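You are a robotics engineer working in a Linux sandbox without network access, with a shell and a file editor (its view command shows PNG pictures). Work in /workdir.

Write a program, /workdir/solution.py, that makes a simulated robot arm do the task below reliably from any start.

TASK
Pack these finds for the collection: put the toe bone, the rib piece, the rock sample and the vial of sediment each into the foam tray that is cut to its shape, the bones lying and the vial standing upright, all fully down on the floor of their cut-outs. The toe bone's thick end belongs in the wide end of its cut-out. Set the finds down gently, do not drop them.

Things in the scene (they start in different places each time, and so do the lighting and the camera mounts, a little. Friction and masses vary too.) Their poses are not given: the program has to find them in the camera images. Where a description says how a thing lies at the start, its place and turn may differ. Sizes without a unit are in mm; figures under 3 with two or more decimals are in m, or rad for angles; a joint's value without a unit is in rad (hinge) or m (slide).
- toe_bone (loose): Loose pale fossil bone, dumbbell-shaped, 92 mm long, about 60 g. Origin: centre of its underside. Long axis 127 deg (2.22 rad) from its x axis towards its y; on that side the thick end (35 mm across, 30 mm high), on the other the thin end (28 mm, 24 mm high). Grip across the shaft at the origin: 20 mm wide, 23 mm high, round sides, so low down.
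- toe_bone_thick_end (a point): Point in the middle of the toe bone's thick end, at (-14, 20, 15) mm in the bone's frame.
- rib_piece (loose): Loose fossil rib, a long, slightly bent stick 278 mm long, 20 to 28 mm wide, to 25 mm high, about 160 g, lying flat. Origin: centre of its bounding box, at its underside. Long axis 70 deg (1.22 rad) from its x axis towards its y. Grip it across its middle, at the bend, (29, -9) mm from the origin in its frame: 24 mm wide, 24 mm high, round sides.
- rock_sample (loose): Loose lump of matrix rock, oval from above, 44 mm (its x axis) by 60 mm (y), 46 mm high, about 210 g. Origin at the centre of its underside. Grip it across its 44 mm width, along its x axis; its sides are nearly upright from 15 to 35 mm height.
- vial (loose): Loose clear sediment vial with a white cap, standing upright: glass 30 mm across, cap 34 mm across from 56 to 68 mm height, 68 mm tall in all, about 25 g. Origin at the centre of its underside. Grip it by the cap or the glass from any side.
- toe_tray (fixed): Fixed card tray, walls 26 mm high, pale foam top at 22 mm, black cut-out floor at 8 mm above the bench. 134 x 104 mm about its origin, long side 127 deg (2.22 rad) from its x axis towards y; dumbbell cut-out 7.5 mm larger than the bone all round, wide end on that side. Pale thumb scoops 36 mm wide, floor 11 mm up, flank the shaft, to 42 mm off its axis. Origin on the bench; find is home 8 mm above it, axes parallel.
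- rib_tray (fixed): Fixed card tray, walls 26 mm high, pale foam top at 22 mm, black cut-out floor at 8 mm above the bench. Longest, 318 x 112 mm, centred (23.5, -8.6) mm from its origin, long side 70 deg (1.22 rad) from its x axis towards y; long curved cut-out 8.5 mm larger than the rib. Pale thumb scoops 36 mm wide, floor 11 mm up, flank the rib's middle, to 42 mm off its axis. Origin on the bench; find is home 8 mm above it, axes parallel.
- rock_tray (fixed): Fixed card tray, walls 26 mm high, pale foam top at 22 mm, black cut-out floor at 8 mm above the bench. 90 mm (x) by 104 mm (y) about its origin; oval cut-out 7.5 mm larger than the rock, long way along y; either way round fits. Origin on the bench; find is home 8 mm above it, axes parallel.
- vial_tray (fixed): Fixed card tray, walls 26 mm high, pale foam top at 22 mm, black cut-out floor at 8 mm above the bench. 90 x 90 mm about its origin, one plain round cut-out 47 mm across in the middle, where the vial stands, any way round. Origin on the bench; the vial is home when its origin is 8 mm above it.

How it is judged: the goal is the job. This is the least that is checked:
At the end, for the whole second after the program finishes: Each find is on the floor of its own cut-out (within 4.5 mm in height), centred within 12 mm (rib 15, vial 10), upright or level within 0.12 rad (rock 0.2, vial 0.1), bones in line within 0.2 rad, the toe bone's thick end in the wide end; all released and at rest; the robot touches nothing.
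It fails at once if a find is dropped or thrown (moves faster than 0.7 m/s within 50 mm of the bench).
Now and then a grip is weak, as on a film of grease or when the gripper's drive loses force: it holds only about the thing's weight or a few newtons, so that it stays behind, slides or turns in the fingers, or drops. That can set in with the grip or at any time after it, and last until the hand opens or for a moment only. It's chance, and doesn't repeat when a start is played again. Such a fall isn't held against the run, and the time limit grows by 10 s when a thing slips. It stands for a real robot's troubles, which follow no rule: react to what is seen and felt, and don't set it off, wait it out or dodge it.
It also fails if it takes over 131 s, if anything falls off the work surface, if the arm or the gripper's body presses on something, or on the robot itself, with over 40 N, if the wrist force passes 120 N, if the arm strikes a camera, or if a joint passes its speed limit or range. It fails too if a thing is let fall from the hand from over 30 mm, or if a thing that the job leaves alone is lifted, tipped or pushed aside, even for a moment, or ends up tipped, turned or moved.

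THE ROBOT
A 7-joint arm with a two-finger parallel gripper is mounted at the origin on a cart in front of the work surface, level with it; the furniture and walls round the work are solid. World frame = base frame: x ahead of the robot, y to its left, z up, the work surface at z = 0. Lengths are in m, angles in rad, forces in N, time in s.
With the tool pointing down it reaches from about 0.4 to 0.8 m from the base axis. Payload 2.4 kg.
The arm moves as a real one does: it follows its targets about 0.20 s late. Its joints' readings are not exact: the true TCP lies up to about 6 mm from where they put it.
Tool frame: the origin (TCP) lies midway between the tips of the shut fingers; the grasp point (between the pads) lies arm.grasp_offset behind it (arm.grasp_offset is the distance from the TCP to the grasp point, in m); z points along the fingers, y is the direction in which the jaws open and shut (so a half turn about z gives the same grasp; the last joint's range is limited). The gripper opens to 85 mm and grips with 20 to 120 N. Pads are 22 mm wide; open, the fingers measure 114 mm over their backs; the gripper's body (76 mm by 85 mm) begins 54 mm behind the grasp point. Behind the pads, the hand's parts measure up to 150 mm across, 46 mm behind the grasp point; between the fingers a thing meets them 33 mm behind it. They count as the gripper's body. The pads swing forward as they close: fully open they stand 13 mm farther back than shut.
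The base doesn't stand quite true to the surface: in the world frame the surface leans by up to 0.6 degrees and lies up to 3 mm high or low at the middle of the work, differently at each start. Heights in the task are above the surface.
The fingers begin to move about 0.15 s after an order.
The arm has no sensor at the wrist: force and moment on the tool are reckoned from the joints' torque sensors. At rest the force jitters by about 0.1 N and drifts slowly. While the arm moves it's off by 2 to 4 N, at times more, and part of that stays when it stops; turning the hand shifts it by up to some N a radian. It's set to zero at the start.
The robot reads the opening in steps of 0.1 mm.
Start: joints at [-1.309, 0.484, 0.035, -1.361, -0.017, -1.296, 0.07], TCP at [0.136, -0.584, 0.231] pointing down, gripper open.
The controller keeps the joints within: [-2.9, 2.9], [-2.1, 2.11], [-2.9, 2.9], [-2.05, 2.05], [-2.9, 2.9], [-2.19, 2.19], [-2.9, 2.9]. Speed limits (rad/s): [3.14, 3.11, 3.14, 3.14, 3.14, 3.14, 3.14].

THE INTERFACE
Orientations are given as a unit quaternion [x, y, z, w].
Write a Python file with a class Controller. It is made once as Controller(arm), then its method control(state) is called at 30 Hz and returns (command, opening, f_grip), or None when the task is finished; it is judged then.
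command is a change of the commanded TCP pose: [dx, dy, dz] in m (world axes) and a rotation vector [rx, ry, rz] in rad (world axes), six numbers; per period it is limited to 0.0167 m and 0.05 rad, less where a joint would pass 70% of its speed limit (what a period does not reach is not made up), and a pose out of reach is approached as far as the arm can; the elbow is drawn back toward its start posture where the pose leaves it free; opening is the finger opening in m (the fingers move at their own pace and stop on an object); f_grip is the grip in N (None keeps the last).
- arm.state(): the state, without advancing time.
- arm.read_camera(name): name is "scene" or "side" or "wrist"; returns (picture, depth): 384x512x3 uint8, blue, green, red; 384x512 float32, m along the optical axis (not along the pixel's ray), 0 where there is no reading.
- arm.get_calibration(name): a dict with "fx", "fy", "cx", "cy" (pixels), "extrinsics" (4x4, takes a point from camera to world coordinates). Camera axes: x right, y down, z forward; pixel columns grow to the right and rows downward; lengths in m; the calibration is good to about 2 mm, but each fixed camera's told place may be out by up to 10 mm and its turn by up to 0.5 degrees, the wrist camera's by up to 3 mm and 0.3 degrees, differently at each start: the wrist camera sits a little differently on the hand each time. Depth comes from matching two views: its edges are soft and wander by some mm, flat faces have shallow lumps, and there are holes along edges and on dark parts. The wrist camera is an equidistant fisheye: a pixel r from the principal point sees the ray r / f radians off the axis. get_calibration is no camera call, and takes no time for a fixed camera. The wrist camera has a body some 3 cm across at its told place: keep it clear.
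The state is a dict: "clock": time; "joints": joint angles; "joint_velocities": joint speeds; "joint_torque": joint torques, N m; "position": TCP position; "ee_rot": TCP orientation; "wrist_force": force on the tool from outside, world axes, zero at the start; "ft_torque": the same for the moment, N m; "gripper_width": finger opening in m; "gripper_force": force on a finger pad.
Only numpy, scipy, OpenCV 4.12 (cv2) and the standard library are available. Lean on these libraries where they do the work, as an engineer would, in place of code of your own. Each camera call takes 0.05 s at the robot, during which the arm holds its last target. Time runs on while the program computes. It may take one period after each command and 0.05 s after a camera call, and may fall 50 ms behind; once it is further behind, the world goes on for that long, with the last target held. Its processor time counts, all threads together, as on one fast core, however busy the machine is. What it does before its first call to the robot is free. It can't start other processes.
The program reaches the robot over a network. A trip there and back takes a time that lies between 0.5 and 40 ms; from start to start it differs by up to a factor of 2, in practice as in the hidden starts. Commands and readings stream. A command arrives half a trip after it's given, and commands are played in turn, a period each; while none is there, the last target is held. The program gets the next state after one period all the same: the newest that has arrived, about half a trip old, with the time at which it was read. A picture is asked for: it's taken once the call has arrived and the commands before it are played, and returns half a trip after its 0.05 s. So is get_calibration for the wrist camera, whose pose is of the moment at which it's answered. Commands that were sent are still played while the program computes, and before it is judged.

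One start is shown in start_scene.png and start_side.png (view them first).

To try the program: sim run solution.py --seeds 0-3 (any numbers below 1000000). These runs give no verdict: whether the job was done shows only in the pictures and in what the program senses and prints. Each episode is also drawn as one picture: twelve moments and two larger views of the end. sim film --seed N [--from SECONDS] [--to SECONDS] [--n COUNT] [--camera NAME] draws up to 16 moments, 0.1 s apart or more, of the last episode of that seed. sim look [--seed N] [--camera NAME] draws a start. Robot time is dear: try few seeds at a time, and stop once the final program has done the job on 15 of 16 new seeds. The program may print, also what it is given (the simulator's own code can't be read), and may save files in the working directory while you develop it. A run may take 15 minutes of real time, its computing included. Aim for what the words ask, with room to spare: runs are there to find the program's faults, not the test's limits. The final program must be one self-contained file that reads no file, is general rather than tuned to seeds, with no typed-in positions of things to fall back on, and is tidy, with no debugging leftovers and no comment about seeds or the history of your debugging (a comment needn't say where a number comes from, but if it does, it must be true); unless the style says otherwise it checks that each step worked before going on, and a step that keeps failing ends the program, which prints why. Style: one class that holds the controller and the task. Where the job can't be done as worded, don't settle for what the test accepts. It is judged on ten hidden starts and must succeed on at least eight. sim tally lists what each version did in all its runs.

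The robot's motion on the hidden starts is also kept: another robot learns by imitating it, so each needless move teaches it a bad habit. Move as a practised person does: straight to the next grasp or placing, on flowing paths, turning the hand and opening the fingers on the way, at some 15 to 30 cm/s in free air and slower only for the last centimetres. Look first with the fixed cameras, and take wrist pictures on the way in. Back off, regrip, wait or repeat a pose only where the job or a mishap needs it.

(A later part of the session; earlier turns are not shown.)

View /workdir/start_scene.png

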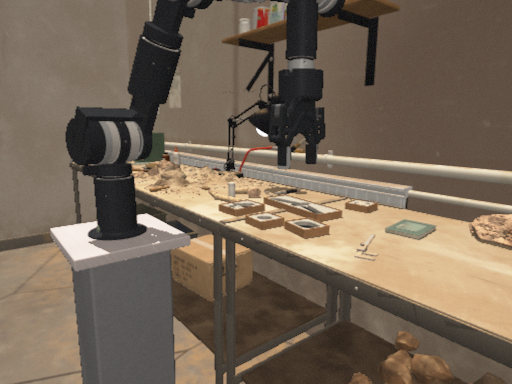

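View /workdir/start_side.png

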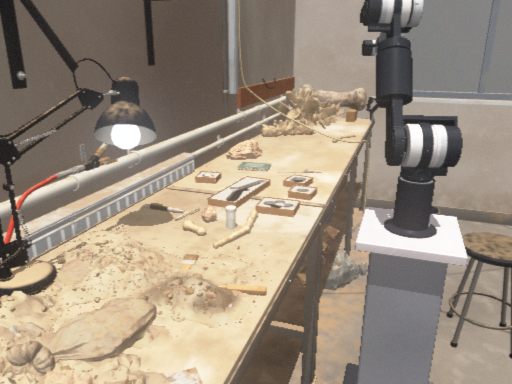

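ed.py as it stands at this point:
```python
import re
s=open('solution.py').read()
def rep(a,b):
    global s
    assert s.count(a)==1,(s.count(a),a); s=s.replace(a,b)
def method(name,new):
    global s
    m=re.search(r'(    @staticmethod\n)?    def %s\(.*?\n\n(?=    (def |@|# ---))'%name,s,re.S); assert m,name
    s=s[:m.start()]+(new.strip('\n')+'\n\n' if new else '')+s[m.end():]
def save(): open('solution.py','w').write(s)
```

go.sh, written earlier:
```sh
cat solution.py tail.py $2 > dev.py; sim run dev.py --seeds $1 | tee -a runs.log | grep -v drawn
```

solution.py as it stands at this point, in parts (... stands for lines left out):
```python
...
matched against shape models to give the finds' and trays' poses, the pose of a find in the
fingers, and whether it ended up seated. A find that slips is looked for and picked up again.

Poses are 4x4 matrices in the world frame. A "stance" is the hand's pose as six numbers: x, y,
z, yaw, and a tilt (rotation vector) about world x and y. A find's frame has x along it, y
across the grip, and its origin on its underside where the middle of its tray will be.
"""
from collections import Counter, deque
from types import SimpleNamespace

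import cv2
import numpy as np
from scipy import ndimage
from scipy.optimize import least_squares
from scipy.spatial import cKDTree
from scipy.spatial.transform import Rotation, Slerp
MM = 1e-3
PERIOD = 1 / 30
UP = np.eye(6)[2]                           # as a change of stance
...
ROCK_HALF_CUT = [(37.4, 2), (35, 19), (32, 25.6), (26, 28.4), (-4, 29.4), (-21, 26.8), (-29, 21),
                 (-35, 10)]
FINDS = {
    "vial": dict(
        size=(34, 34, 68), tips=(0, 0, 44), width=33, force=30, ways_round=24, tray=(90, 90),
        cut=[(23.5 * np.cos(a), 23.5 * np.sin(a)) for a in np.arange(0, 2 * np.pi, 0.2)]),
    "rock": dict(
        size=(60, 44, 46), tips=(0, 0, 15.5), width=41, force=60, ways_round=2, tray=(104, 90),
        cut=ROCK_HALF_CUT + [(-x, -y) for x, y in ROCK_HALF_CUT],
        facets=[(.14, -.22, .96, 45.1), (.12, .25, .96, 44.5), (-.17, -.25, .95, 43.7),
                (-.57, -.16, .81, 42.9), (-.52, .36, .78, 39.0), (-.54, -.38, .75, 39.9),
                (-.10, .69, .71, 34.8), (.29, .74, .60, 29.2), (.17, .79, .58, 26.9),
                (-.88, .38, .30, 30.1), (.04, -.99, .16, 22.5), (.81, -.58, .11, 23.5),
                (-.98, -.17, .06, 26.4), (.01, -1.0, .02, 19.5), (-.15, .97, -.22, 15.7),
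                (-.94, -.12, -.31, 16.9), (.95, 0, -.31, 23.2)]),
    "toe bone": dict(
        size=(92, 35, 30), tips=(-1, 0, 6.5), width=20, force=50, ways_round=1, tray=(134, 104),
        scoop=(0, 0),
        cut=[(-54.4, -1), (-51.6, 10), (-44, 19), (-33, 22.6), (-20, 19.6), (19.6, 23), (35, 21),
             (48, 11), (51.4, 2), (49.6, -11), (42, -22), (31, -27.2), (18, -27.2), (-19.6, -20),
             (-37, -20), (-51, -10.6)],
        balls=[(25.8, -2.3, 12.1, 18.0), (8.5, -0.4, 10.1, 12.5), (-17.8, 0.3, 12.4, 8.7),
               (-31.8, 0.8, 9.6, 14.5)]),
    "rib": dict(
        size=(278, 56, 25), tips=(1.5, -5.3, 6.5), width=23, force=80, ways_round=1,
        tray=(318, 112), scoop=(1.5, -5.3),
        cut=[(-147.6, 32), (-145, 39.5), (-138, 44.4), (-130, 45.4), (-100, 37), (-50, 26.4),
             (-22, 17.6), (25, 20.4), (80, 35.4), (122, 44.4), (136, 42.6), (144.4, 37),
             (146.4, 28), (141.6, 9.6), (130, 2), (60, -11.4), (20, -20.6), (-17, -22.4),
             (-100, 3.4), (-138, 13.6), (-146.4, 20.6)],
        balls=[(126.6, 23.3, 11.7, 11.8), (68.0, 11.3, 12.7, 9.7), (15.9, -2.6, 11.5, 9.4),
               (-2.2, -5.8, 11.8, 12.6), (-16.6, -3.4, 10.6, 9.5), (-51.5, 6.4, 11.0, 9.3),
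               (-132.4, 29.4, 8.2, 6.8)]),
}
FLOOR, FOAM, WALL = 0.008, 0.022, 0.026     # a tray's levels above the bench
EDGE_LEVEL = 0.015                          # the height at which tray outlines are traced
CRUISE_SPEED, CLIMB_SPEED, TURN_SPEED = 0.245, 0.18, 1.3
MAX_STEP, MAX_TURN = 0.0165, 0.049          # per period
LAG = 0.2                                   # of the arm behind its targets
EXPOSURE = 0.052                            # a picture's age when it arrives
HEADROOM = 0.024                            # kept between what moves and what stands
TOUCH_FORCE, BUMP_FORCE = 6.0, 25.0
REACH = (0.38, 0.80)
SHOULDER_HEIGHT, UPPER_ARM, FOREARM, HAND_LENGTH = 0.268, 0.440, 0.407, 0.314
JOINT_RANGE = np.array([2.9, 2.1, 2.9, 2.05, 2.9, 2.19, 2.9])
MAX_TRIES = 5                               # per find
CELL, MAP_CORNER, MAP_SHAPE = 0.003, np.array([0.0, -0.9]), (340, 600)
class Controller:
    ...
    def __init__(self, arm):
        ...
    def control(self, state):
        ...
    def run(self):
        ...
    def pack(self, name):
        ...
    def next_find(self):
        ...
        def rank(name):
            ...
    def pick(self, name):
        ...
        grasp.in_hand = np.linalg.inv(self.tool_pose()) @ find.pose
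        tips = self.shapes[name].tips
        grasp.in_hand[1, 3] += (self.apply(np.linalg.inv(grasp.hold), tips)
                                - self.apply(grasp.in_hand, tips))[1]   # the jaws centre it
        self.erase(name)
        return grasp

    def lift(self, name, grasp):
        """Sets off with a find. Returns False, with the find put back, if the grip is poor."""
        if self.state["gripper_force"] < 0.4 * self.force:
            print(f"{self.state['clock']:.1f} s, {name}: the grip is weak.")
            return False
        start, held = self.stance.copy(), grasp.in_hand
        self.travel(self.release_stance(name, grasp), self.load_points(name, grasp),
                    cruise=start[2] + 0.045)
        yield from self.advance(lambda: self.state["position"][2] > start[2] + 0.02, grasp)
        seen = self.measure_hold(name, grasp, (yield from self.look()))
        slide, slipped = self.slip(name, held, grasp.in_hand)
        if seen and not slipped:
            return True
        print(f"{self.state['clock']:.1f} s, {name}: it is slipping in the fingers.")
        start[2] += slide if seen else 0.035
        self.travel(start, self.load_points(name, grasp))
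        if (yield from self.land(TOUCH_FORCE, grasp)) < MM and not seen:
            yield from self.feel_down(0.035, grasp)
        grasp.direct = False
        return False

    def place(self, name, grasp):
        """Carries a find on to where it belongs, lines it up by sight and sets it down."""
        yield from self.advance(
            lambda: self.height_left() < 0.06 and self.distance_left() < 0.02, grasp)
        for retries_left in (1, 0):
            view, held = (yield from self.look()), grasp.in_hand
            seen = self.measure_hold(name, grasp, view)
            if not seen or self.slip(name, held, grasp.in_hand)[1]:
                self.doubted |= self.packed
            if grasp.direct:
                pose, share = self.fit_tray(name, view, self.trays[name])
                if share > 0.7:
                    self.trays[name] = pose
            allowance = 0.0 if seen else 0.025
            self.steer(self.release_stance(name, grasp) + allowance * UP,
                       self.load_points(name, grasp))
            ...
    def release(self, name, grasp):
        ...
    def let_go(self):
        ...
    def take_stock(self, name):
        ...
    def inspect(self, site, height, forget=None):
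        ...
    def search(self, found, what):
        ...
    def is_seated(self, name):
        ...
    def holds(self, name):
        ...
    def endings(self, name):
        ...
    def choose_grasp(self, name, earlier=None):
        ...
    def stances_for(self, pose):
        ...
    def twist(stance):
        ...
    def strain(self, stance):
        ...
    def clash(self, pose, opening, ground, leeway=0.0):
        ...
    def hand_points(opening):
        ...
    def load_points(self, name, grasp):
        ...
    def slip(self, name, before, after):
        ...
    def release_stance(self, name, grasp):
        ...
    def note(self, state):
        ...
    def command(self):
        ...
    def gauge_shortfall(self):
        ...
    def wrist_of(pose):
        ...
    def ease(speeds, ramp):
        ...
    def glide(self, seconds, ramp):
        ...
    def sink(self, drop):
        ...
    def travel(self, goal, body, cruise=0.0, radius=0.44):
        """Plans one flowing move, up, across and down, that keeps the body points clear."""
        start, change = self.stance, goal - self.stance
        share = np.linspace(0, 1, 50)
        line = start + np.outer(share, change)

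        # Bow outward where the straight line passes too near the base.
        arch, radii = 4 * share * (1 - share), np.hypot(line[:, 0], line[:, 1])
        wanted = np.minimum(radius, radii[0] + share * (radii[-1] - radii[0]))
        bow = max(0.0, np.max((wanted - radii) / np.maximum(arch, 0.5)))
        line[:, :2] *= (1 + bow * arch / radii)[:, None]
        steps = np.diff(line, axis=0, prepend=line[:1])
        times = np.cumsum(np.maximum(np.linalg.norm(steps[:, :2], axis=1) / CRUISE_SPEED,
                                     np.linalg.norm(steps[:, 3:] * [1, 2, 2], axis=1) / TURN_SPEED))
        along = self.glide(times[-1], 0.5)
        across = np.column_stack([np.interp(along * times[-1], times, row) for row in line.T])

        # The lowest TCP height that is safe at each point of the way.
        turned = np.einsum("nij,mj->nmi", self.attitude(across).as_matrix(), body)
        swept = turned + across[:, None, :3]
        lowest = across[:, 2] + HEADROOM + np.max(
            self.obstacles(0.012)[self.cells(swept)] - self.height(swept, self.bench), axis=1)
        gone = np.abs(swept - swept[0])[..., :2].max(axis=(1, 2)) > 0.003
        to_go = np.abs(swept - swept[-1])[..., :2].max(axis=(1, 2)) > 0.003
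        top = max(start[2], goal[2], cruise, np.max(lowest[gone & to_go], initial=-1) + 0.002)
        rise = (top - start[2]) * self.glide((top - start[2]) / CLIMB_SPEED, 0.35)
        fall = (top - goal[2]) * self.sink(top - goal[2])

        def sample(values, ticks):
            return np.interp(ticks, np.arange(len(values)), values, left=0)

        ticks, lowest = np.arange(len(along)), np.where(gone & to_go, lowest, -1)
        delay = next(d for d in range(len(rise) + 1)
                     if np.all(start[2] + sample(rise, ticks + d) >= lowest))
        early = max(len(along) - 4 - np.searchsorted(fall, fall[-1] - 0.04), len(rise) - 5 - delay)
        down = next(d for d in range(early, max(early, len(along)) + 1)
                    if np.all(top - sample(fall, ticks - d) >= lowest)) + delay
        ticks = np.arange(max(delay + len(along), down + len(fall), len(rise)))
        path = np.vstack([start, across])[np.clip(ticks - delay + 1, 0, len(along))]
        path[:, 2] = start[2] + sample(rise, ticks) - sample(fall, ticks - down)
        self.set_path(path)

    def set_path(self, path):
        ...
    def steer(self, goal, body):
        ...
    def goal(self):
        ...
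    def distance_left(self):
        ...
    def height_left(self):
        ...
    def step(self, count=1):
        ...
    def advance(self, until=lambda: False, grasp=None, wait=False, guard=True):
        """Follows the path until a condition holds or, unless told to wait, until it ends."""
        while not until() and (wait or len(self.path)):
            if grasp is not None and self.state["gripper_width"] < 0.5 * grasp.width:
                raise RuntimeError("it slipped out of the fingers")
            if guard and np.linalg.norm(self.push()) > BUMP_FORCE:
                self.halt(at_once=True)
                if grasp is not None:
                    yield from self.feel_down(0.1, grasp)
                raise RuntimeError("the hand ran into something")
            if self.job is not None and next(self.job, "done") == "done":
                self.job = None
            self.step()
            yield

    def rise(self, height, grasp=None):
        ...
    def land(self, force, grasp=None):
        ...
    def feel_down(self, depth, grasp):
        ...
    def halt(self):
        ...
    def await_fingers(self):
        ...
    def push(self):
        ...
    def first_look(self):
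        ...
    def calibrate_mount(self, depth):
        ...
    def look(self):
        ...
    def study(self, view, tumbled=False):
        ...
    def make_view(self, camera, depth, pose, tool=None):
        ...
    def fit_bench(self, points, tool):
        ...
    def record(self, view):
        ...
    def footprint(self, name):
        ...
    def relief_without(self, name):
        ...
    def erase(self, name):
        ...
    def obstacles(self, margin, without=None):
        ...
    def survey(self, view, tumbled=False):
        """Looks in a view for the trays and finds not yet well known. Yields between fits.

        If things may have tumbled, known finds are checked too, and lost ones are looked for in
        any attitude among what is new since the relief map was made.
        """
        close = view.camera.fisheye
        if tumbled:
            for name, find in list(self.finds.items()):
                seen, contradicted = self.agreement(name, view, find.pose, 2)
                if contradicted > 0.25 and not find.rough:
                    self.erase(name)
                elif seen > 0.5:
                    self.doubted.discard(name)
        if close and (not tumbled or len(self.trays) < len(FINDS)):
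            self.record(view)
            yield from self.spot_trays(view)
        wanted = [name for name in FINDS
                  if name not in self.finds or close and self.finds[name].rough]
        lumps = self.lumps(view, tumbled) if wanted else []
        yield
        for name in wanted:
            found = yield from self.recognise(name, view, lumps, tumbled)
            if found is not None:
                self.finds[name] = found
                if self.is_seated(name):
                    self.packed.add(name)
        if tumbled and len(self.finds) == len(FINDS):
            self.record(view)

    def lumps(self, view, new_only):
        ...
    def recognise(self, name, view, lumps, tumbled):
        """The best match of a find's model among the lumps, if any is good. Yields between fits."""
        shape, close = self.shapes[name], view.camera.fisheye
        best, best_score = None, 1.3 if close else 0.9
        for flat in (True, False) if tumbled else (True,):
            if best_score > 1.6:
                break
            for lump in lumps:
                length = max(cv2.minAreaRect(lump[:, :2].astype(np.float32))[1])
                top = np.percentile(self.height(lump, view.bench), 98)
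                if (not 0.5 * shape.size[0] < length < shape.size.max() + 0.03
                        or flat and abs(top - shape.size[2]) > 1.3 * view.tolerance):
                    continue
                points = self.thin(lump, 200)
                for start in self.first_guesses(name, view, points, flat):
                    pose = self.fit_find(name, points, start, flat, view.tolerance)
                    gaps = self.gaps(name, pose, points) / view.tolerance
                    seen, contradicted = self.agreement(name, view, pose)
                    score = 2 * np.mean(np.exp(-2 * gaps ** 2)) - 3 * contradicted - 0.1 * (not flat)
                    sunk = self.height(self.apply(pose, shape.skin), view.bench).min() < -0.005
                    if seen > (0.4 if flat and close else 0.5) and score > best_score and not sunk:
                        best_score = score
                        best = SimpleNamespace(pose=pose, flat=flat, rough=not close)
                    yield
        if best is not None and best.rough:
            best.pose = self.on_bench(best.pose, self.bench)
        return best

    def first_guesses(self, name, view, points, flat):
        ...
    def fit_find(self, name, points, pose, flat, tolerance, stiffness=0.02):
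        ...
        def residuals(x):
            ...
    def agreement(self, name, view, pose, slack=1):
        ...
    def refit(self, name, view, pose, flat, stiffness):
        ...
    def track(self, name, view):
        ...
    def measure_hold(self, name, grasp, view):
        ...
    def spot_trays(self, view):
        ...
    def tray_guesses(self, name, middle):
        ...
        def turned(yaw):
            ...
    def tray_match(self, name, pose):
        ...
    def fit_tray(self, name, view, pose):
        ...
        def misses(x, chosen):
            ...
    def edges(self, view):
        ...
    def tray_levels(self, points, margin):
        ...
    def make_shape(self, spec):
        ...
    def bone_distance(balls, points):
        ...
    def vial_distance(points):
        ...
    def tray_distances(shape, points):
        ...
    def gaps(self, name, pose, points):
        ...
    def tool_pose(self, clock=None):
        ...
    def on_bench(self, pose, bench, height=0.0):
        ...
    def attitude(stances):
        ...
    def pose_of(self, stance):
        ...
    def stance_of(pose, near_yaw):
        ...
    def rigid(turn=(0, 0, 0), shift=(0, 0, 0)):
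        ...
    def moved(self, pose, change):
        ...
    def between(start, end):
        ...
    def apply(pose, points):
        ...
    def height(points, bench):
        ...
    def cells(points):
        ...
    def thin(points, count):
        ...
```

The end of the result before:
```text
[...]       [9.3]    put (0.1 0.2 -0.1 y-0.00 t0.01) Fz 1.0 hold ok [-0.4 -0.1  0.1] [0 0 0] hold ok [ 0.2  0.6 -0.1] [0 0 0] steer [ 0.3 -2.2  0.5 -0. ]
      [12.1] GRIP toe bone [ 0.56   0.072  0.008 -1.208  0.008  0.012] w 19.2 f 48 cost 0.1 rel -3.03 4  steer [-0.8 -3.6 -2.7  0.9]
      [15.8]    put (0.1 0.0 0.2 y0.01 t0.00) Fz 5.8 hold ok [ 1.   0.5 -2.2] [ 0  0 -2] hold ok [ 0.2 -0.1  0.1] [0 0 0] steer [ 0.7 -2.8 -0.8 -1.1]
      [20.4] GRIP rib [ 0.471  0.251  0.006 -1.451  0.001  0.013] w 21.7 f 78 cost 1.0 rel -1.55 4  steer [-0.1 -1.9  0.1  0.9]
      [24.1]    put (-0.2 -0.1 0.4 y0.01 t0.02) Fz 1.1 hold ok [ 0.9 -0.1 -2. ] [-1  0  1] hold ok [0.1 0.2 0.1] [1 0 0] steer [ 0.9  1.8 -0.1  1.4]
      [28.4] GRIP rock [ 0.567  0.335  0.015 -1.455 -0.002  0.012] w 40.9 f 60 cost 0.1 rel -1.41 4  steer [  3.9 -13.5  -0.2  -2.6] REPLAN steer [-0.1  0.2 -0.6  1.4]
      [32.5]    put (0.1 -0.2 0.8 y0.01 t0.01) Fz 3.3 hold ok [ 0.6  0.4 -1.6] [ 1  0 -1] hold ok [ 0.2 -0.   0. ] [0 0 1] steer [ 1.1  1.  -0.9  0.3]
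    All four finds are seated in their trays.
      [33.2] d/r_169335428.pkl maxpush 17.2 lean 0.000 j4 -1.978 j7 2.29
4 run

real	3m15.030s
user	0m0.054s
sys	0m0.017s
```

```bash
cd /workdir; python3 pl.py d/r_221966570.pkl 0 21; python3 -c "
import pickle
L,V=pickle.load(open('d/r_221966570.pkl','rb'))
for l in L:
  if 5.3<l['clock']<6.3 or 10.7<l['clock']<11.6: print('%.2f z %.1f y %.1f w %.1f f %.1f'%(l['clock'],l['position'][2]*1e3,l['position'][1]*1e3,l['gripper_width']*1e3,l['gripper_force']))"
```

View /workdir/a.png

```text
5.32 z 40.9 y 84.3 w 43.3 f 0.0
5.35 z 40.9 y 84.4 w 38.3 f 0.0
5.38 z 41.0 y 84.4 w 33.4 f 16.0
5.42 z 41.2 y 84.4 w 33.0 f 30.2
5.45 z 41.2 y 84.5 w 33.0 f 30.1
5.48 z 41.2 y 84.5 w 33.0 f 30.1
5.52 z 41.2 y 84.5 w 33.0 f 30.2
5.55 z 41.2 y 84.5 w 33.0 f 30.2
5.58 z 41.2 y 84.5 w 33.0 f 30.2
5.62 z 41.2 y 84.5 w 33.0 f 30.2
5.65 z 41.2 y 84.5 w 33.1 f 24.6
5.68 z 41.2 y 84.5 w 33.8 f 7.7
5.72 z 41.4 y 84.6 w 34.0 f 2.5
5.75 z 41.6 y 84.7 w 34.2 f 0.7
5.78 z 42.1 y 84.6 w 34.2 f 0.7
5.82 z 43.2 y 84.5 w 34.2 f 0.7
5.85 z 45.2 y 84.3 w 34.2 f 0.7
5.88 z 48.0 y 84.0 w 34.2 f 0.7
5.92 z 51.7 y 83.5 w 34.2 f 0.7
5.95 z 56.1 y 82.9 w 34.2 f 0.5
5.98 z 61.1 y 82.0 w 34.2 f 0.3
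6.02 z 66.2 y 80.4 w 33.8 f 0.0
6.05 z 71.4 y 78.0 w 30.7 f 0.0
6.17 z 86.7 y 62.4 w 11.9 f 0.0
6.27 z 92.8 y 44.7 w 0.1 f 0.0
10.71 z 40.9 y 81.4 w 43.3 f 0.0
10.74 z 40.8 y 81.4 w 38.3 f 0.0
10.78 z 40.8 y 81.4 w 33.4 f 16.3
10.81 z 40.9 y 81.4 w 33.0 f 30.1
10.84 z 40.9 y 81.3 w 33.0 f 29.9
10.88 z 40.9 y 81.4 w 33.0 f 29.9
10.91 z 40.9 y 81.4 w 33.0 f 29.8
10.94 z 40.9 y 81.4 w 33.0 f 29.8
10.97 z 40.9 y 81.4 w 33.0 f 29.9
11.01 z 40.8 y 81.4 w 33.0 f 29.9
11.04 z 40.7 y 81.4 w 33.6 f 11.1
11.07 z 40.7 y 81.4 w 34.0 f 3.7
11.11 z 40.7 y 81.5 w 34.0 f 2.1
11.14 z 40.7 y 81.4 w 34.0 f 1.4
11.18 z 41.0 y 81.3 w 34.0 f 1.3
11.21 z 42.1 y 81.2 w 34.0 f 1.3
11.24 z 44.1 y 81.0 w 34.0 f 1.3
11.28 z 47.1 y 80.8 w 34.0 f 1.3
11.31 z 51.0 y 80.6 w 34.0 f 1.2
11.34 z 55.6 y 80.2 w 34.0 f 1.0
11.38 z 60.7 y 79.1 w 34.0 f 0.5
11.41 z 66.1 y 77.4 w 33.5 f 0.0
11.53 z 83.6 y 64.2 w 15.3 f 0.0
```

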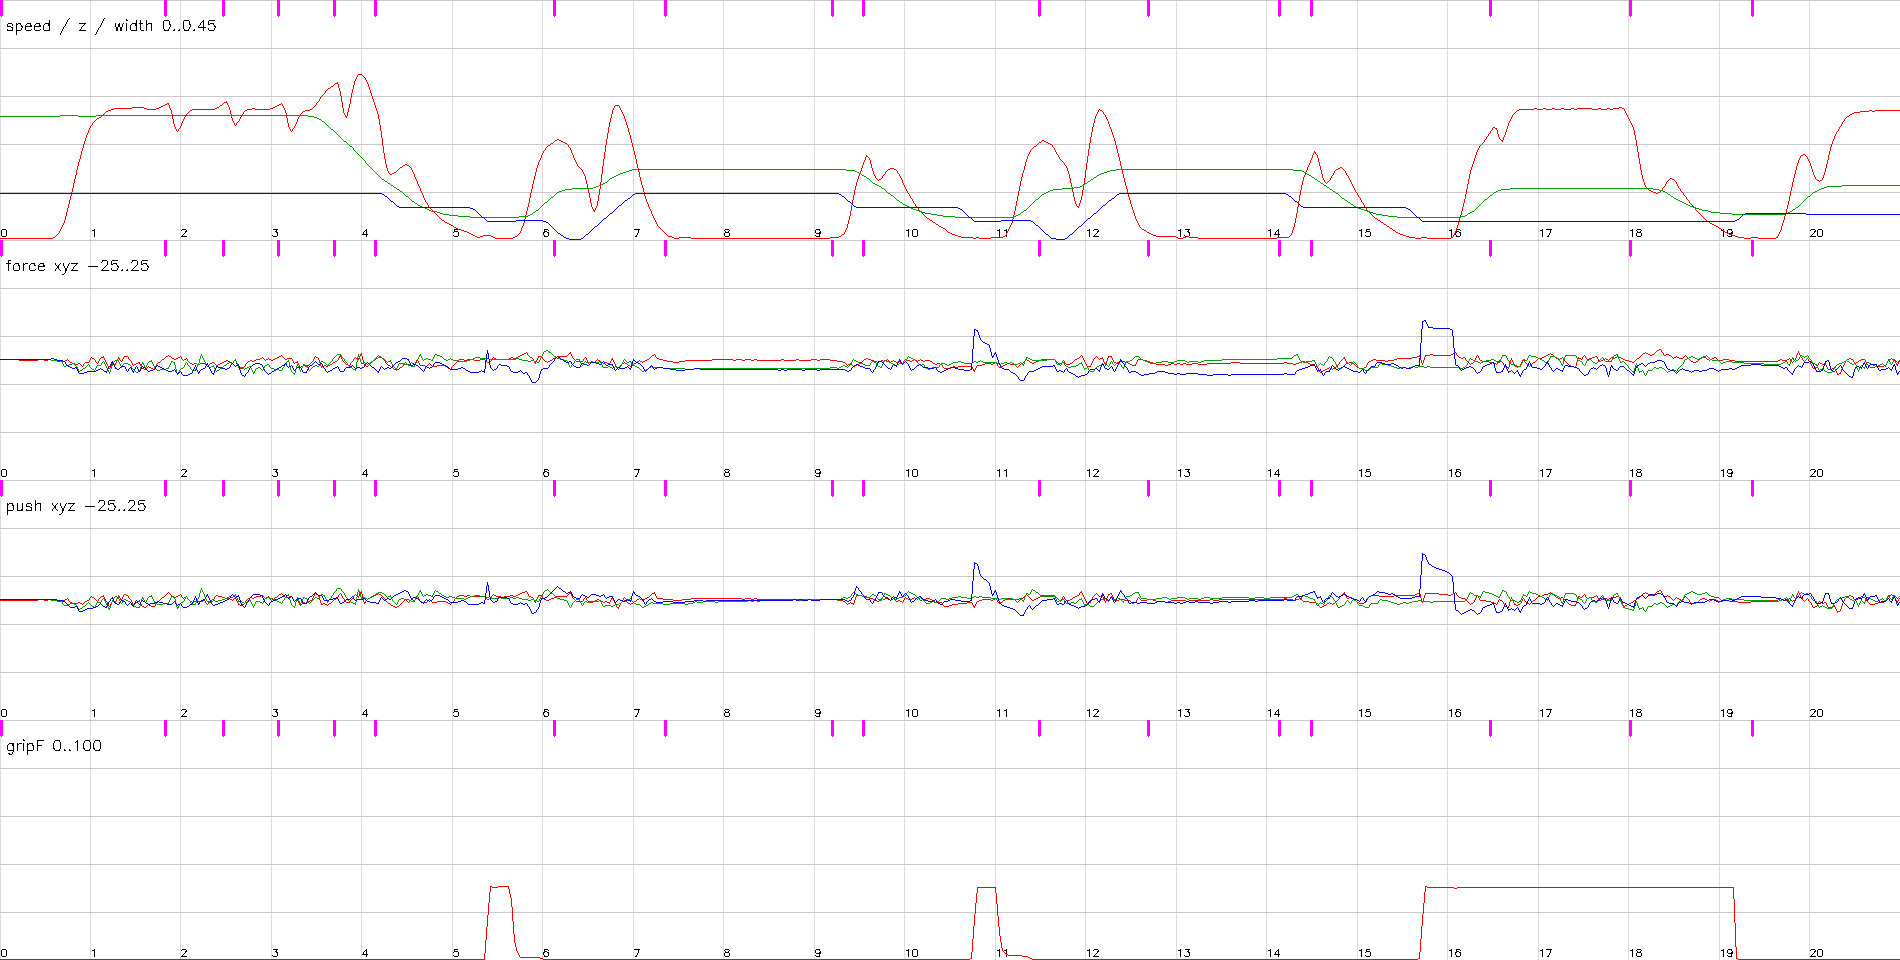

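```bash
cd /workdir; cat > e3.py <<'E'
from ed import *
method('lift','''
    def lift(self, name, grasp):
        """Sets off with a find. Returns False, with the find put back, if the grip is poor."""
        def weak():
            return self.state["gripper_force"] < 0.4 * self.force

        start, held = self.stance.copy(), grasp.in_hand
        self.travel(self.release_stance(name, grasp), self.load_points(name, grasp),
                    cruise=start[2] + 0.045)
        yield from self.advance(lambda: weak() or self.stance[2] > start[2] + 0.025, grasp)
        if weak():
            print(f"{self.state['clock']:.1f} s, {name}: the grip is weak.")
            self.halt()
            self.travel(start, self.load_points(name, grasp))
            yield from self.land(2 * TOUCH_FORCE, grasp)
            grasp.direct = False
            return False

        yield from self.advance(lambda: self.state["position"][2] > start[2] + 0.02, grasp)
        seen = self.measure_hold(name, grasp, (yield from self.look()))
        slide, slipped = self.slip(name, held, grasp.in_hand)
        if seen and not slipped and not weak():
            return True
        if self.state["gripper_width"] < grasp.width - 0.008:
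            raise RuntimeError("it stayed behind")
        print(f"{self.state['clock']:.1f} s, {name}: it is slipping in the fingers.")
        self.travel(start + (slide if seen else 0.035) * UP, self.load_points(name, grasp))
        if (yield from self.land(TOUCH_FORCE, grasp)) < MM and not seen:
            yield from self.feel_down(0.035, grasp)
        grasp.direct = False
        return False
''')
rep("gone = np.abs(swept - swept[0])[..., :2].max(axis=(1, 2)) > 0.003","gone = np.abs(swept - swept[0])[..., :2].max(axis=(1, 2)) > 0.001")
rep("self.recognise(name, view, lumps, tumbled)","self.recognise(name, view, lumps, tumbled and name not in self.finds)")
rep("if best_score > 1.6:","if best_score > 1.55:")
rep('''            if self.job is not None and next(self.job, "done") == "done":
                self.job = None
''','''            deadline = time.process_time() + PERIOD / 3
            while self.job is not None and time.process_time() < deadline:
                if next(self.job, "done") == "done":
                    self.job = None
''')
rep("from collections","import time\nfrom collections")
save()
E
python3 e3.py
cat > inj.py <<'E'


Logged=Controller
class Controller(Logged):
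    done=None; t_drop=1e9
    def lift(s,n,g):
        r=yield from super().lift(n,g)
        s.done=s.done or set()
        if r and n not in s.done:
            s.done.add(n); s.t_drop=s.state['clock']+np.random.default_rng().uniform(0,max(.1,len(s.path)/30-1.0)); s.w=g.width; s.p('will drop at %.1f'%s.t_drop)
        return r
    def control(s,st):
        r=super().control(st)
        if r is not None and 0<st['clock']-s.t_drop<.2: r=(r[0],s.w+.005,r[2])
        return r
E
time sh go.sh 7-9 inj.py | cut -c1-330
```

```text
seed 7: stopped at 58.08 s: the program stopped with an error, or used up its computing time (58.08 s, 0.07 s of it while the program computed)
  peaks (forces smoothed over 0.04 s; joint_speed as a share of its limit): {'wrist_N': 19.21, 'joint_speed': 0.5}
  printed:
    Traceback (most recent call last):
      File "/workdir/dev.py", line 1287, in control
        r=super().control(st)
      File "/workdir/dev.py", line 1248, in control
        fn='d/r_%d.pkl'%(time.time_ns()//1000%10**9); pickle.dump((s.L,s.V),open(fn,'wb')); s.p(fn,'maxpush %.1f lean %.3f'%(max(np.linalg.norm(l['push']) for l in s.L),max(l['lean'] for l in s.L)),'j4 %.3f j7 %.2f'%(min(l['joints'][3] for l in s.L),max(abs(l['joints'][6]) for l in s.L)))
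                                                      ~~~~~~~~~~~^^^^^^^^^^^^^^^^^^^^^^^^^
    OSError: [Errno 27] File too large
      [0.4] fixed ['vial', 'rock', 'toe bone', 'rib']
      [6.3] GRIP vial [ 0.655  0.229  0.045 -1.309  0.012  0.004] w 33.1 f 30 cost 0.0 rel -1.21 4  steer [-9.1 -7.6  1.1  0. ] steer [0. 0. 0. 0.] steer [ 1.5 -2.3 -1.3  0. ]
      [7.0] will drop at 8.7
    9.3 s, vial: it slipped out of the fingers.
      [10.8] INSPECT (array([ 0.463, -0.207]), 0.13) {'rock': '(497.5 424.2 0.0 y-1.03 t0.00)', 'toe bone': '(533.1 109.0 -0.1 y1.69 t0.01)', 'rib': '(414.6 207.9 0.5 y-1.93 t0.01)', 'vial': '(467.2 -193.7 18.5 y-2.40 t1.19)'} set() hold ok [ 1.5 -0.9 -1.8] [0 0 0] hold ok [ 0.1 -0.1 -0. ] [0 0 0] steer [-2.6 -2.1 -0.8 -0.8]
      [13.9] GRIP vial [ 0.454 -0.237  0.034 -1.858  0.758 -0.224] w 32.8 f 32 cost 2.3 rel -1.79 4  steer [ 2.1  2.8 -1.5  0. ]
      [17.7]    put (-0.7 0.3 1.1 y-2.09 t0.01) Fz 6.6 hold ok [ 0.2 -0.  -0.6] [0 1 0] hold ok [0.3 0.7 0.3] [1 0 0] steer [ 1.   0.1 -0.6  0.3]
      [21.2] GRIP toe bone [ 0.533  0.108  0.006 -1.451  0.01   0.005] w 19.3 f 45 cost 0.2 rel -3.30 4  steer [ 1.3 -0.9 -0.9 -0.8]
      [21.9] will drop at 22.6
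    23.1 s, toe bone: it slipped out of the fingers.
      [24.8] INSPECT (array([ 0.536, -0.186]), 0.13) {'rock': '(497.5 424.2 0.0 y-1.03 t0.00)', 'rib': '(414.6 207.9 0.5 y-1.93 t0.01)', 'vial': '(461.4 -210.2 6.7 y-2.01 t0.01)', 'toe bone': '(533.3 -135.4 1.8 y0.45 t0.07)'} {'vial'} hold ok [ 1.4  0.4 -2.1] [ 0  1 -2]
      [26.8] GRIP toe bone [ 0.532 -0.136  0.008 -2.689  0.047 -0.05 ] w 19.2 f 45 cost 0.0 rel -3.30 4  steer [ 0.3 -0.6  0.1  0.5]
      [29.8]    put (0.4 1.1 2.3 y0.00 t0.00) Fz 11.1 hold ok [0.8 0.4 0.2] [ 0  0 -2] hold ok [-0.1 -0.2  0.1] [0 0 0] steer [-0.6 -4.4  1.3 -1.8]
      [34.2] GRIP rib [ 0.409  0.208  0.007 -1.929  0.006  0.003] w 21.7 f 77 cost 0.8 rel 1.46 4  steer [ 0.5 -3.1 -0.4 -0.2]
      [34.9] will drop at 36.0
    36.6 s, rib: it slipped out of the fingers.
      [38.0] INSPECT (array([ 0.564, -0.008]), 0.13) {'rock': '(497.5 424.2 0.0 y-1.03 t0.00)', 'vial': '(461.4 -210.2 6.7 y-2.01 t0.01)', 'toe bone': '(537.1 -362.0 5.5 y-0.16 t0.01)', 'rib': '(542.9 37.6 -0.9 y0.34 t0.01)'} {'vial', 'toe bone'} hold ok [-2.6  0.2 -1.1] [0 0 1]
      [40.0] GRIP rib [0.546 0.033 0.006 0.337 0.004 0.006] w 21.7 f 78 cost 0.1 rel 1.46 4  steer [ 0.1 -0.4  0.5  0.2]
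      [43.0]    put (-0.3 0.4 0.3 y-0.01 t0.03) Fz 1.6 hold ok [ 2.7  0.2 -0.8] [-1  0  0] hold ok [ 0.1  0.1 -0. ] [0 0 0] steer [ 1.  -4.5  1.2  0.1]
      [47.6] GRIP rock [ 0.498  0.424  0.016  2.107 -0.    -0.   ] w 40.7 f 61 cost 0.4 rel 1.58 4  steer [  0.8 -12.6   0.9  -3.9] REPLAN
      [48.3] will drop at 49.2
    49.8 s, rock: it slipped out of the fingers.
      [51.1] INSPECT (array([0.453, 0.054]), 0.13) {'vial': '(461.4 -210.2 6.7 y-2.01 t0.01)', 'toe bone': '(537.1 -362.0 5.5 y-0.16 t0.01)', 'rib': '(646.2 -132.1 7.0 y1.46 t0.02)', 'rock': '(474.3 121.8 -0.4 y-1.09 t0.00)'} {'vial', 'rib', 'toe bone'} hold ok [-0.3  0.2 -2. ] [0 0 0]
      [53.4] GRIP rock [0.474 0.122 0.015 2.047 0.003 0.002] w 40.7 f 58 cost 0.3 rel 1.58 4  steer [ 0.6 -0.6  0.7  0.2]
      [56.0]    put (0.3 -0.7 0.3 y-3.14 t0.02) Fz 2.5 hold ok [ 0.4  0.2 -0.5] [0 0 0] hold ok [ 0.1 -0.2  0.1] [1 0 1] steer [ 1.  -4.1  0.3  0.9]
      [57.8] INSPECT (array([ 0.461, -0.21 ]), 0.13) {'vial': '(461.4 -210.2 6.7 y-2.01 t0.01)', 'toe bone': '(537.1 -362.0 5.5 y-0.16 t0.01)', 'rib': '(646.2 -132.1 7.0 y1.46 t0.02)', 'rock': '(426.4 -39.2 7.9 y-1.55 t0.02)'} {'vial', 'rib', 'rock', 'toe bone'}
    All four finds are seated in their trays.
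seed 8: stopped at 66.99 s: the program stopped with an error, or used up its computing time (66.99 s, 0.07 s of it while the program computed)
  peaks (forces smoothed over 0.04 s; joint_speed as a share of its limit): {'wrist_N': 35.21, 'joint_speed': 0.32}
  printed:
    Traceback (most recent call last):
      File "/workdir/dev.py", line 1287, in control
        r=super().control(st)
      File "/workdir/dev.py", line 1248, in control
        fn='d/r_%d.pkl'%(time.time_ns()//1000%10**9); pickle.dump((s.L,s.V),open(fn,'wb')); s.p(fn,'maxpush %.1f lean %.3f'%(max(np.linalg.norm(l['push']) for l in s.L),max(l['lean'] for l in s.L)),'j4 %.3f j7 %.2f'%(min(l['joints'][3] for l in s.L),max(abs(l['joints'][6]) for l in s.L)))
                                                      ~~~~~~~~~~~^^^^^^^^^^^^^^^^^^^^^^^^^
    OSError: [Errno 27] File too large
      [0.3] fixed ['vial', 'rock', 'toe bone', 'rib']
      [6.2] GRIP vial [ 0.648  0.261  0.04  -1.309 -0.004  0.013] w 33.0 f 30 cost 0.0 rel -1.18 4  steer [ 3.3  5.9 -4.5  0. ] steer [ 0.4  1.7 -0.5 -0. ]
      [6.8] will drop at 7.0
    7.6 s, vial: it slipped out of the fingers.
      [9.2] INSPECT (array([0.58, 0.11]), 0.13) {'rock': '(590.2 175.4 -3.8 y-2.39 t0.01)', 'toe bone': '(539.9 262.0 -3.0 y0.47 t0.01)', 'rib': '(392.2 305.5 0.0 y-1.66 t0.00)', 'vial': '(521.7 77.5 13.3 y-2.46 t1.53)'} set() hold ok [ 1.2  0.1 -1.6] [0 0 0]
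      [12.1] GRIP vial [ 0.539  0.032  0.011 -1.207  0.685  0.261] w 32.8 f 32 cost 1.6 rel -1.59 4  steer [ 5.3  6.1 -1.9  0.3]
      [16.4]    put (0.3 -0.2 1.1 y-1.57 t0.01) Fz 2.6 hold ok [-0.7  0.5  0.2] [0 0 0] hold ok [-0.5 -0.9 -0.4] [0 0 0] steer [-0.5 -5.5  3.3 -0.5]
      [19.9] GRIP rock [ 0.59   0.175  0.012 -2.394 -0.002  0.014] w 40.7 f 59 cost 0.5 rel -1.65 4  steer [ 0.7 -2.1  0.6 -0.5]
      [20.6] will drop at 21.1
    21.7 s, rock: it slipped out of the fingers.
      [23.4] INSPECT (array([ 0.547, -0.106]), 0.13) {'toe bone': '(539.9 262.0 -3.0 y0.47 t0.01)', 'rib': '(394.4 310.6 -1.1 y-1.66 t0.02)', 'vial': '(432.9 -211.4 9.6 y-1.71 t0.01)'} {'vial'} hold ok [ 1.1 -0.  -1.3] [ 0 -1 -2]
      [24.9] INSPECT (array([ 0.547, -0.106]), 0.24) {'toe bone': '(539.9 262.0 -3.0 y0.47 t0.01)', 'rib': '(394.4 310.6 -1.1 y-1.66 t0.02)', 'vial': '(432.9 -211.4 9.6 y-1.71 t0.01)'} {'vial'}
      [28.5] GRIP toe bone [ 0.539  0.262  0.003  0.472 -0.004  0.013] w 19.2 f 46 cost 1.5 rel 0.10 4  steer [ 0.4 -0.2 -1.2  0.1]
      [29.2] will drop at 29.8
    30.4 s, toe bone: it slipped out of the fingers.
      [32.4] INSPECT (array([0.422, 0.061]), 0.13) {'rib': '(394.4 310.6 -1.1 y-1.66 t0.02)', 'vial': '(432.9 -211.4 9.6 y-1.71 t0.01)', 'toe bone': '(440.2 70.1 15.9 y0.23 t0.20)'} {'vial'} hold ok [ 1.3 -0.  -2. ] [ 0  0 -1] hold ok [-0.1 -0.  -0.1] [0 0 0] steer [ 1.2 -1.2 -2.4 -0.8]
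      [34.5] GRIP toe bone [ 0.438  0.069  0.022  0.234  0.075 -0.189] w 18.9 f 46 cost 15.4 rel 0.11 4  steer [-0.2 -0.1 -0.  -0.3]
      [37.0]    put (0.5 0.5 2.5 y-0.01 t0.00) Fz 12.5 hold ok [ 1.  -1.4 -0.5] [-1  0 -5] hold ok [ 0.2 -0.  -0. ] [0 0 0] steer [-1.9 -1.1 -0.5 -5.1]
      [40.1] GRIP rib [ 0.389  0.31   0.005  1.479 -0.     0.016] w 21.7 f 77 cost 0.9 rel -1.65 4  steer [ 2.5 -0.3 -0.6 -1.3]
      [40.8] will drop at 41.0
    41.5 s, rib: it slipped out of the fingers.
      [42.9] INSPECT (array([0.452, 0.18 ]), 0.13) {'vial': '(432.9 -211.4 9.6 y-1.71 t0.01)', 'toe bone': '(419.4 56.5 9.4 y0.10 t0.01)', 'rib': '(451.6 210.0 -2.3 y-2.60 t0.01)'} {'toe bone', 'vial'} hold ok [ 1.3  0.  -0.4] [0 0 1]
      [44.9] GRIP rib [ 0.448  0.214  0.004  0.54  -0.007  0.01 ] w 21.8 f 78 cost 0.2 rel -1.65 4  steer [ 0.7  1.  -0.7  0.1]
      [50.2]    put (4.1 14.2 14.0 y-0.03 t1.16) Fz 33.9 hold ok [ 0.4 -0.2 -1.7] [0 0 1] hold ok [-0.1  0.1  0.1] [0 0 0] steer [ 0.6 -1.2  0.8  0.6] TOUCH 29.3 hold ok [-2.   1.  -2.5] [ -9 -13   0] steer [  0.9  -3.5 -55.9   0.6] REPLAN TOUCH 28.9
    50.2 s, rib: it does not sit properly in its cut-out.
      [51.9] INSPECT (array([ 0.58 , -0.142]), 0.13) {'vial': '(432.9 -211.4 9.6 y-1.71 t0.01)', 'toe bone': '(419.4 56.5 9.4 y0.10 t0.01)'} {'toe bone', 'vial'}
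      [53.5] INSPECT (array([ 0.58 , -0.142]), 0.24) {'vial': '(432.9 -211.4 9.6 y-1.71 t0.01)', 'toe bone': '(419.4 56.5 9.4 y0.10 t0.01)'} {'toe bone', 'vial'}
      [53.5] SEARCH rock
      [55.4] INSPECT (array([0.5, 0. ]), 0.24) {'vial': '(432.9 -211.4 9.6 y-1.71 t0.01)', 'toe bone': '(419.4 56.5 9.4 y0.10 t0.01)', 'rib': '(579.4 -138.7 17.0 y1.15 t0.33)'} {'toe bone', 'vial'}
      [57.2] INSPECT (array([0.65, 0.  ]), 0.24) {'vial': '(432.9 -211.4 9.6 y-1.71 t0.01)', 'toe bone': '(419.4 56.5 9.4 y0.10 t0.01)', 'rib': '(579.4 -138.7 17.0 y1.15 t0.33)'} {'toe bone', 'vial'}
      [60.1] INSPECT (array([ 0.413, -0.282]), 0.24) {'vial': '(432.9 -211.4 9.6 y-1.71 t0.01)', 'toe bone': '(419.4 56.5 9.4 y0.10 t0.01)', 'rib': '(579.4 -138.7 17.0 y1.15 t0.33)'} {'toe bone', 'vial'}
      [62.1] INSPECT (array([ 0.536, -0.367]), 0.24) {'vial': '(432.9 -211.4 9.6 y-1.71 t0.01)', 'toe bone': '(419.4 56.5 9.4 y0.10 t0.01)', 'rib': '(579.4 -138.7 17.0 y1.15 t0.33)'} {'toe bone', 'vial'}
      [65.6] INSPECT (array([0.413, 0.282]), 0.24) {'vial': '(432.9 -211.4 9.6 y-1.71 t0.01)', 'toe bone': '(419.4 56.5 9.4 y0.10 t0.01)', 'rib': '(579.4 -138.7 17.0 y1.15 t0.33)'} {'toe bone', 'vial'}
      [67.0] INSPECT (array([0.536, 0.367]), 0.24) {'vial': '(432.9 -211.4 9.6 y-1.71 t0.01)', 'toe bone': '(419.4 56.5 9.4 y0.10 t0.01)', 'rib': '(579.4 -138.7 17.0 y1.15 t0.33)'} {'toe bone', 'vial'}
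    Giving up: the rock is nowhere to be seen.
seed 9: stopped at 89.08 s: the program stopped with an error, or used up its computing time (89.08 s, 0.28 s of it while the program computed)
  peaks (forces smoothed over 0.04 s; joint_speed as a share of its limit): {'wrist_N': 13.88, 'joint_speed': 0.6}
  printed:
    Traceback (most recent call last):
      File "/workdir/dev.py", line 1287, in control
        r=super().control(st)
      File "/workdir/dev.py", line 1248, in control
        fn='d/r_%d.pkl'%(time.time_ns()//1000%10**9); pickle.dump((s.L,s.V),open(fn,'wb')); s.p(fn,'maxpush %.1f lean %.3f'%(max(np.linalg.norm(l['push']) for l in s.L),max(l['lean'] for l in s.L)),'j4 %.3f j7 %.2f'%(min(l['joints'][3] for l in s.L),max(abs(l['joints'][6]) for l in s.L)))
                                                      ~~~~~~~~~~~^^^^^^^^^^^^^^^^^^^^^^^^^
    OSError: [Errno 27] File too large
      [0.5] fixed ['vial', 'rock', 'toe bone', 'rib']
    5.2 s, vial: it could not be made out from close by.
      [6.2] INSPECT (array([0.596, 0.309]), 0.13) {'rock': '(508.0 248.3 -3.3 y-0.42 t0.02)', 'toe bone': '(571.1 118.6 -3.4 y-2.60 t0.01)', 'rib': '(424.5 250.0 -1.0 y1.65 t0.02)', 'vial': '(582.8 297.0 -3.5 y-0.00 t0.02)'} set() steer [  0.   -0.   -0.  -14.9]
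      [8.2] GRIP vial [ 0.583  0.298  0.041 -1.571 -0.013  0.012] w 33.0 f 30 cost 0.0 rel -1.67 4  steer [-0.7  1.8 -0.5 -0. ]
      [8.8] will drop at 9.1
    9.7 s, vial: it slipped out of the fingers.
      [11.1] INSPECT (array([0.52 , 0.101]), 0.13) {'rock': '(508.0 248.3 -3.3 y-0.42 t0.02)', 'toe bone': '(571.1 118.6 -3.4 y-2.60 t0.01)', 'rib': '(424.5 250.0 -1.0 y1.65 t0.02)'} set() hold ok [ 1.4 -0.4  0.5] [1 1 0]
      [12.6] INSPECT (array([0.52 , 0.101]), 0.24) {'rock': '(508.0 248.3 -3.3 y-0.42 t0.02)', 'toe bone': '(571.1 118.6 -3.4 y-2.60 t0.01)', 'rib': '(424.5 250.0 -1.0 y1.65 t0.02)'} set()
      [15.2] GRIP toe bone [ 0.572  0.119  0.003 -2.603 -0.002  0.013] w 19.7 f 42 cost 2.0 rel 0.07 4  steer [ 3.1 -1.9  1.3  3.9]
      [15.9] will drop at 16.5
    17.0 s, toe bone: it slipped out of the fingers.
      [19.0] INSPECT (array([ 0.48 , -0.137]), 0.13) {'rock': '(508.0 248.3 -3.3 y-0.42 t0.02)', 'rib': '(424.5 250.0 -1.0 y1.65 t0.02)', 'vial': '(597.3 269.4 11.5 y-3.14 t1.54)', 'toe bone': '(489.4 -94.5 2.1 y-1.69 t0.08)'} set() hold ok [-0.4 -0.3  0.4] [ 0  0 -1]
      [22.4] GRIP vial [ 0.649  0.257  0.004 -0.233 -0.    -0.002] w 32.2 f 30 cost 0.7 rel -1.10 4 INDIRECT steer [ 1.1 -1.5  2.1  1.2]
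      [24.9]    put (287.2 531.2 7.1 y-1.13 t1.52) Fz 1.5 hold ok [ 0.7 -0.4 -0. ] [0 1 1] hold ok [0.1 0.1 0.1] [ 0  0 -1] steer [-0.6  0.7 -0.1  0.9]
      [28.1] GRIP vial [ 0.588  0.285  0.009 -1.107  0.644  0.322] w 32.7 f 32 cost 1.6 rel -1.92 4  steer [-0.2  0.3 -0.8  0.7]
      [32.3]    put (-0.5 0.5 -0.1 y-2.09 t0.00) Fz 2.3 hold ok [-0.6 -0.6  2. ] [0 0 0] hold ok [-0.   0.3  0.1] [0 0 0] steer [ 0.6 -0.3  4.5  0.6]
      [35.6] GRIP toe bone [ 0.49  -0.093  0.009 -1.687 -0.07   0.03 ] w 20.4 f 43 cost 0.2 rel 0.07 4  steer [-0.5 -1.5  0.6  0.2]
      [38.9]    put (-0.7 0.5 0.4 y-0.01 t0.00) Fz 0.7 hold ok [-1.2 -0.3 -0.2] [ 0 -1  0] hold ok [0.  0.1 0. ] [0 0 0] steer [ 1.8  0.8  0.  -0.7]
      [43.6] GRIP rib [ 0.43   0.252  0.005 -1.494 -0.013  0.012] w 21.7 f 78 cost 0.9 rel -1.64 4  steer [-0.8 -0.3 -1.7  0.4]
      [44.3] will drop at 45.4
    45.9 s, rib: it slipped out of the fingers.
      [47.8] INSPECT (array([ 0.585, -0.124]), 0.13) {'rock': '(508.0 248.3 -3.3 y-0.42 t0.02)', 'vial': '(367.3 -242.4 10.5 y-1.93 t0.02)', 'toe bone': '(383.4 -386.4 8.5 y0.05 t0.01)', 'rib': '(517.7 -71.8 1.5 y1.52 t0.07)'} {'toe bone', 'vial'} hold ok [-1.1 -0.2 -0.6] [1 0 0] hold BAD [0. 0. 0.] [0 0 0] steer [ 0.6  0.2 25.5
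      [49.8] GRIP rib [ 0.516 -0.029  0.007 -1.365 -0.036  0.056] w 19.4 f 78 cost 0.2 rel -1.23 4 INDIRECT steer [-0.1 -0.4  0.1  0.2]
      [53.2]    put (396.3 197.0 -7.6 y0.13 t0.01) Fz 4.1 hold ok [ 0.  -0.3  0.5] [-1  0  0] hold ok [-0.3  0.1 -0.1] [0 0 0] steer [ 0.2 -0.3  0.3 -0.4]
      [55.3] GRIP rib [ 0.429  0.25   0.004 -1.501 -0.012  0.012] w 21.7 f 78 cost 0.2 rel -1.63 4  steer [-0.6  0.2 -0.1 -0.3]
      [59.5]    put (-0.5 -0.0 0.3 y0.00 t0.00) Fz 0.7 hold ok [-0.3  0.5 -0.2] [-1  0  0] hold ok [-0.4 -0.3  0. ] [1 0 0] steer [-0.5 -1.  -0.6 -0.1]
      [63.1] GRIP rock [ 0.508  0.248  0.012 -0.416 -0.011  0.013] w 40.5 f 60 cost 0.7 rel -1.43 4  steer [ 1.1  0.4 -0.5 -2.9]
      [63.8] will drop at 64.0
    64.6 s, rock: it slipped out of the fingers.
      [66.2] INSPECT (array([0.463, 0.079]), 0.13) {'vial': '(367.3 -242.4 10.5 y-1.93 t0.02)', 'toe bone': '(383.4 -386.4 8.5 y0.05 t0.01)', 'rib': '(595.2 -160.3 6.2 y1.51 t0.02)'} {'rib', 'toe bone', 'vial'} hold ok [ 0.4 -0.2 -0.8] [ 1 -1 -2]
      [67.9] INSPECT (array([0.463, 0.079]), 0.24) {'vial': '(367.3 -242.4 10.5 y-1.93 t0.02)', 'toe bone': '(383.4 -386.4 8.5 y0.05 t0.01)', 'rib': '(595.2 -160.3 6.2 y1.51 t0.02)', 'rock': '(659.0 557.7 4.7 y-2.33 t1.18)'} {'rib', 'toe bone', 'vial'}
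    72.5 s, rock: the fingers closed to 1 mm.
      [75.5] INSPECT (array([0.659, 0.557]), 0.13) {'vial': '(367.3 -242.4 10.5 y-1.93 t0.02)', 'toe bone': '(383.4 -386.4 8.5 y0.05 t0.01)', 'rib': '(595.2 -160.3 6.2 y1.51 t0.02)'} {'rib', 'toe bone', 'vial'} steer [-0.8 -0.8  5.   1.3] REPLAN
      [77.2] INSPECT (array([0.659, 0.557]), 0.24) {'vial': '(367.3 -242.4 10.5 y-1.93 t0.02)', 'toe bone': '(383.4 -386.4 8.5 y0.05 t0.01)', 'rib': '(595.2 -160.3 6.2 y1.51 t0.02)'} {'rib', 'toe bone', 'vial'}
      [77.2] SEARCH rock
      [78.8] INSPECT (array([0.413, 0.282]), 0.24) {'vial': '(367.3 -242.4 10.5 y-1.93 t0.02)', 'toe bone': '(383.4 -386.4 8.5 y0.05 t0.01)', 'rib': '(595.2 -160.3 6.2 y1.51 t0.02)'} {'rib', 'toe bone', 'vial'}
      [80.8] INSPECT (array([0.536, 0.367]), 0.24) {'vial': '(367.3 -242.4 10.5 y-1.93 t0.02)', 'toe bone': '(383.4 -386.4 8.5 y0.05 t0.01)', 'rib': '(595.2 -160.3 6.2 y1.51 t0.02)'} {'rib', 'toe bone', 'vial'}
      [83.5] INSPECT (array([0.5, 0. ]), 0.24) {'vial': '(367.3 -242.4 10.5 y-1.93 t0.02)', 'toe bone': '(383.4 -386.4 8.5 y0.05 t0.01)', 'rib': '(595.2 -160.3 6.2 y1.51 t0.02)'} {'rib', 'toe bone', 'vial'}
      [85.2] INSPECT (array([0.65, 0.  ]), 0.24) {'vial': '(367.3 -242.4 10.5 y-1.93 t0.02)', 'toe bone': '(383.4 -386.4 8.5 y0.05 t0.01)', 'rib': '(595.2 -160.3 6.2 y1.51 t0.02)'} {'rib', 'toe bone', 'vial'}
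      [87.6] INSPECT (array([ 0.413, -0.282]), 0.24) {'vial': '(367.3 -242.4 10.5 y-1.93 t0.02)', 'toe bone': '(383.4 -386.4 8.5 y0.05 t0.01)', 'rib': '(595.2 -160.3 6.2 y1.51 t0.02)'} {'rib', 'toe bone', 'vial'}
      [89.1] INSPECT (array([ 0.536, -0.367]), 0.24) {'vial': '(367.3 -242.4 10.5 y-1.93 t0.02)', 'toe bone': '(383.4 -386.4 8.5 y0.05 t0.01)', 'rib': '(595.2 -160.3 6.2 y1.51 t0.02)'} {'rib', 'toe bone', 'vial'}
    Giving up: the rock is nowhere to be seen.
3 run

real	6m52.693s
user	0m0.063s
sys	0m0.024s
```

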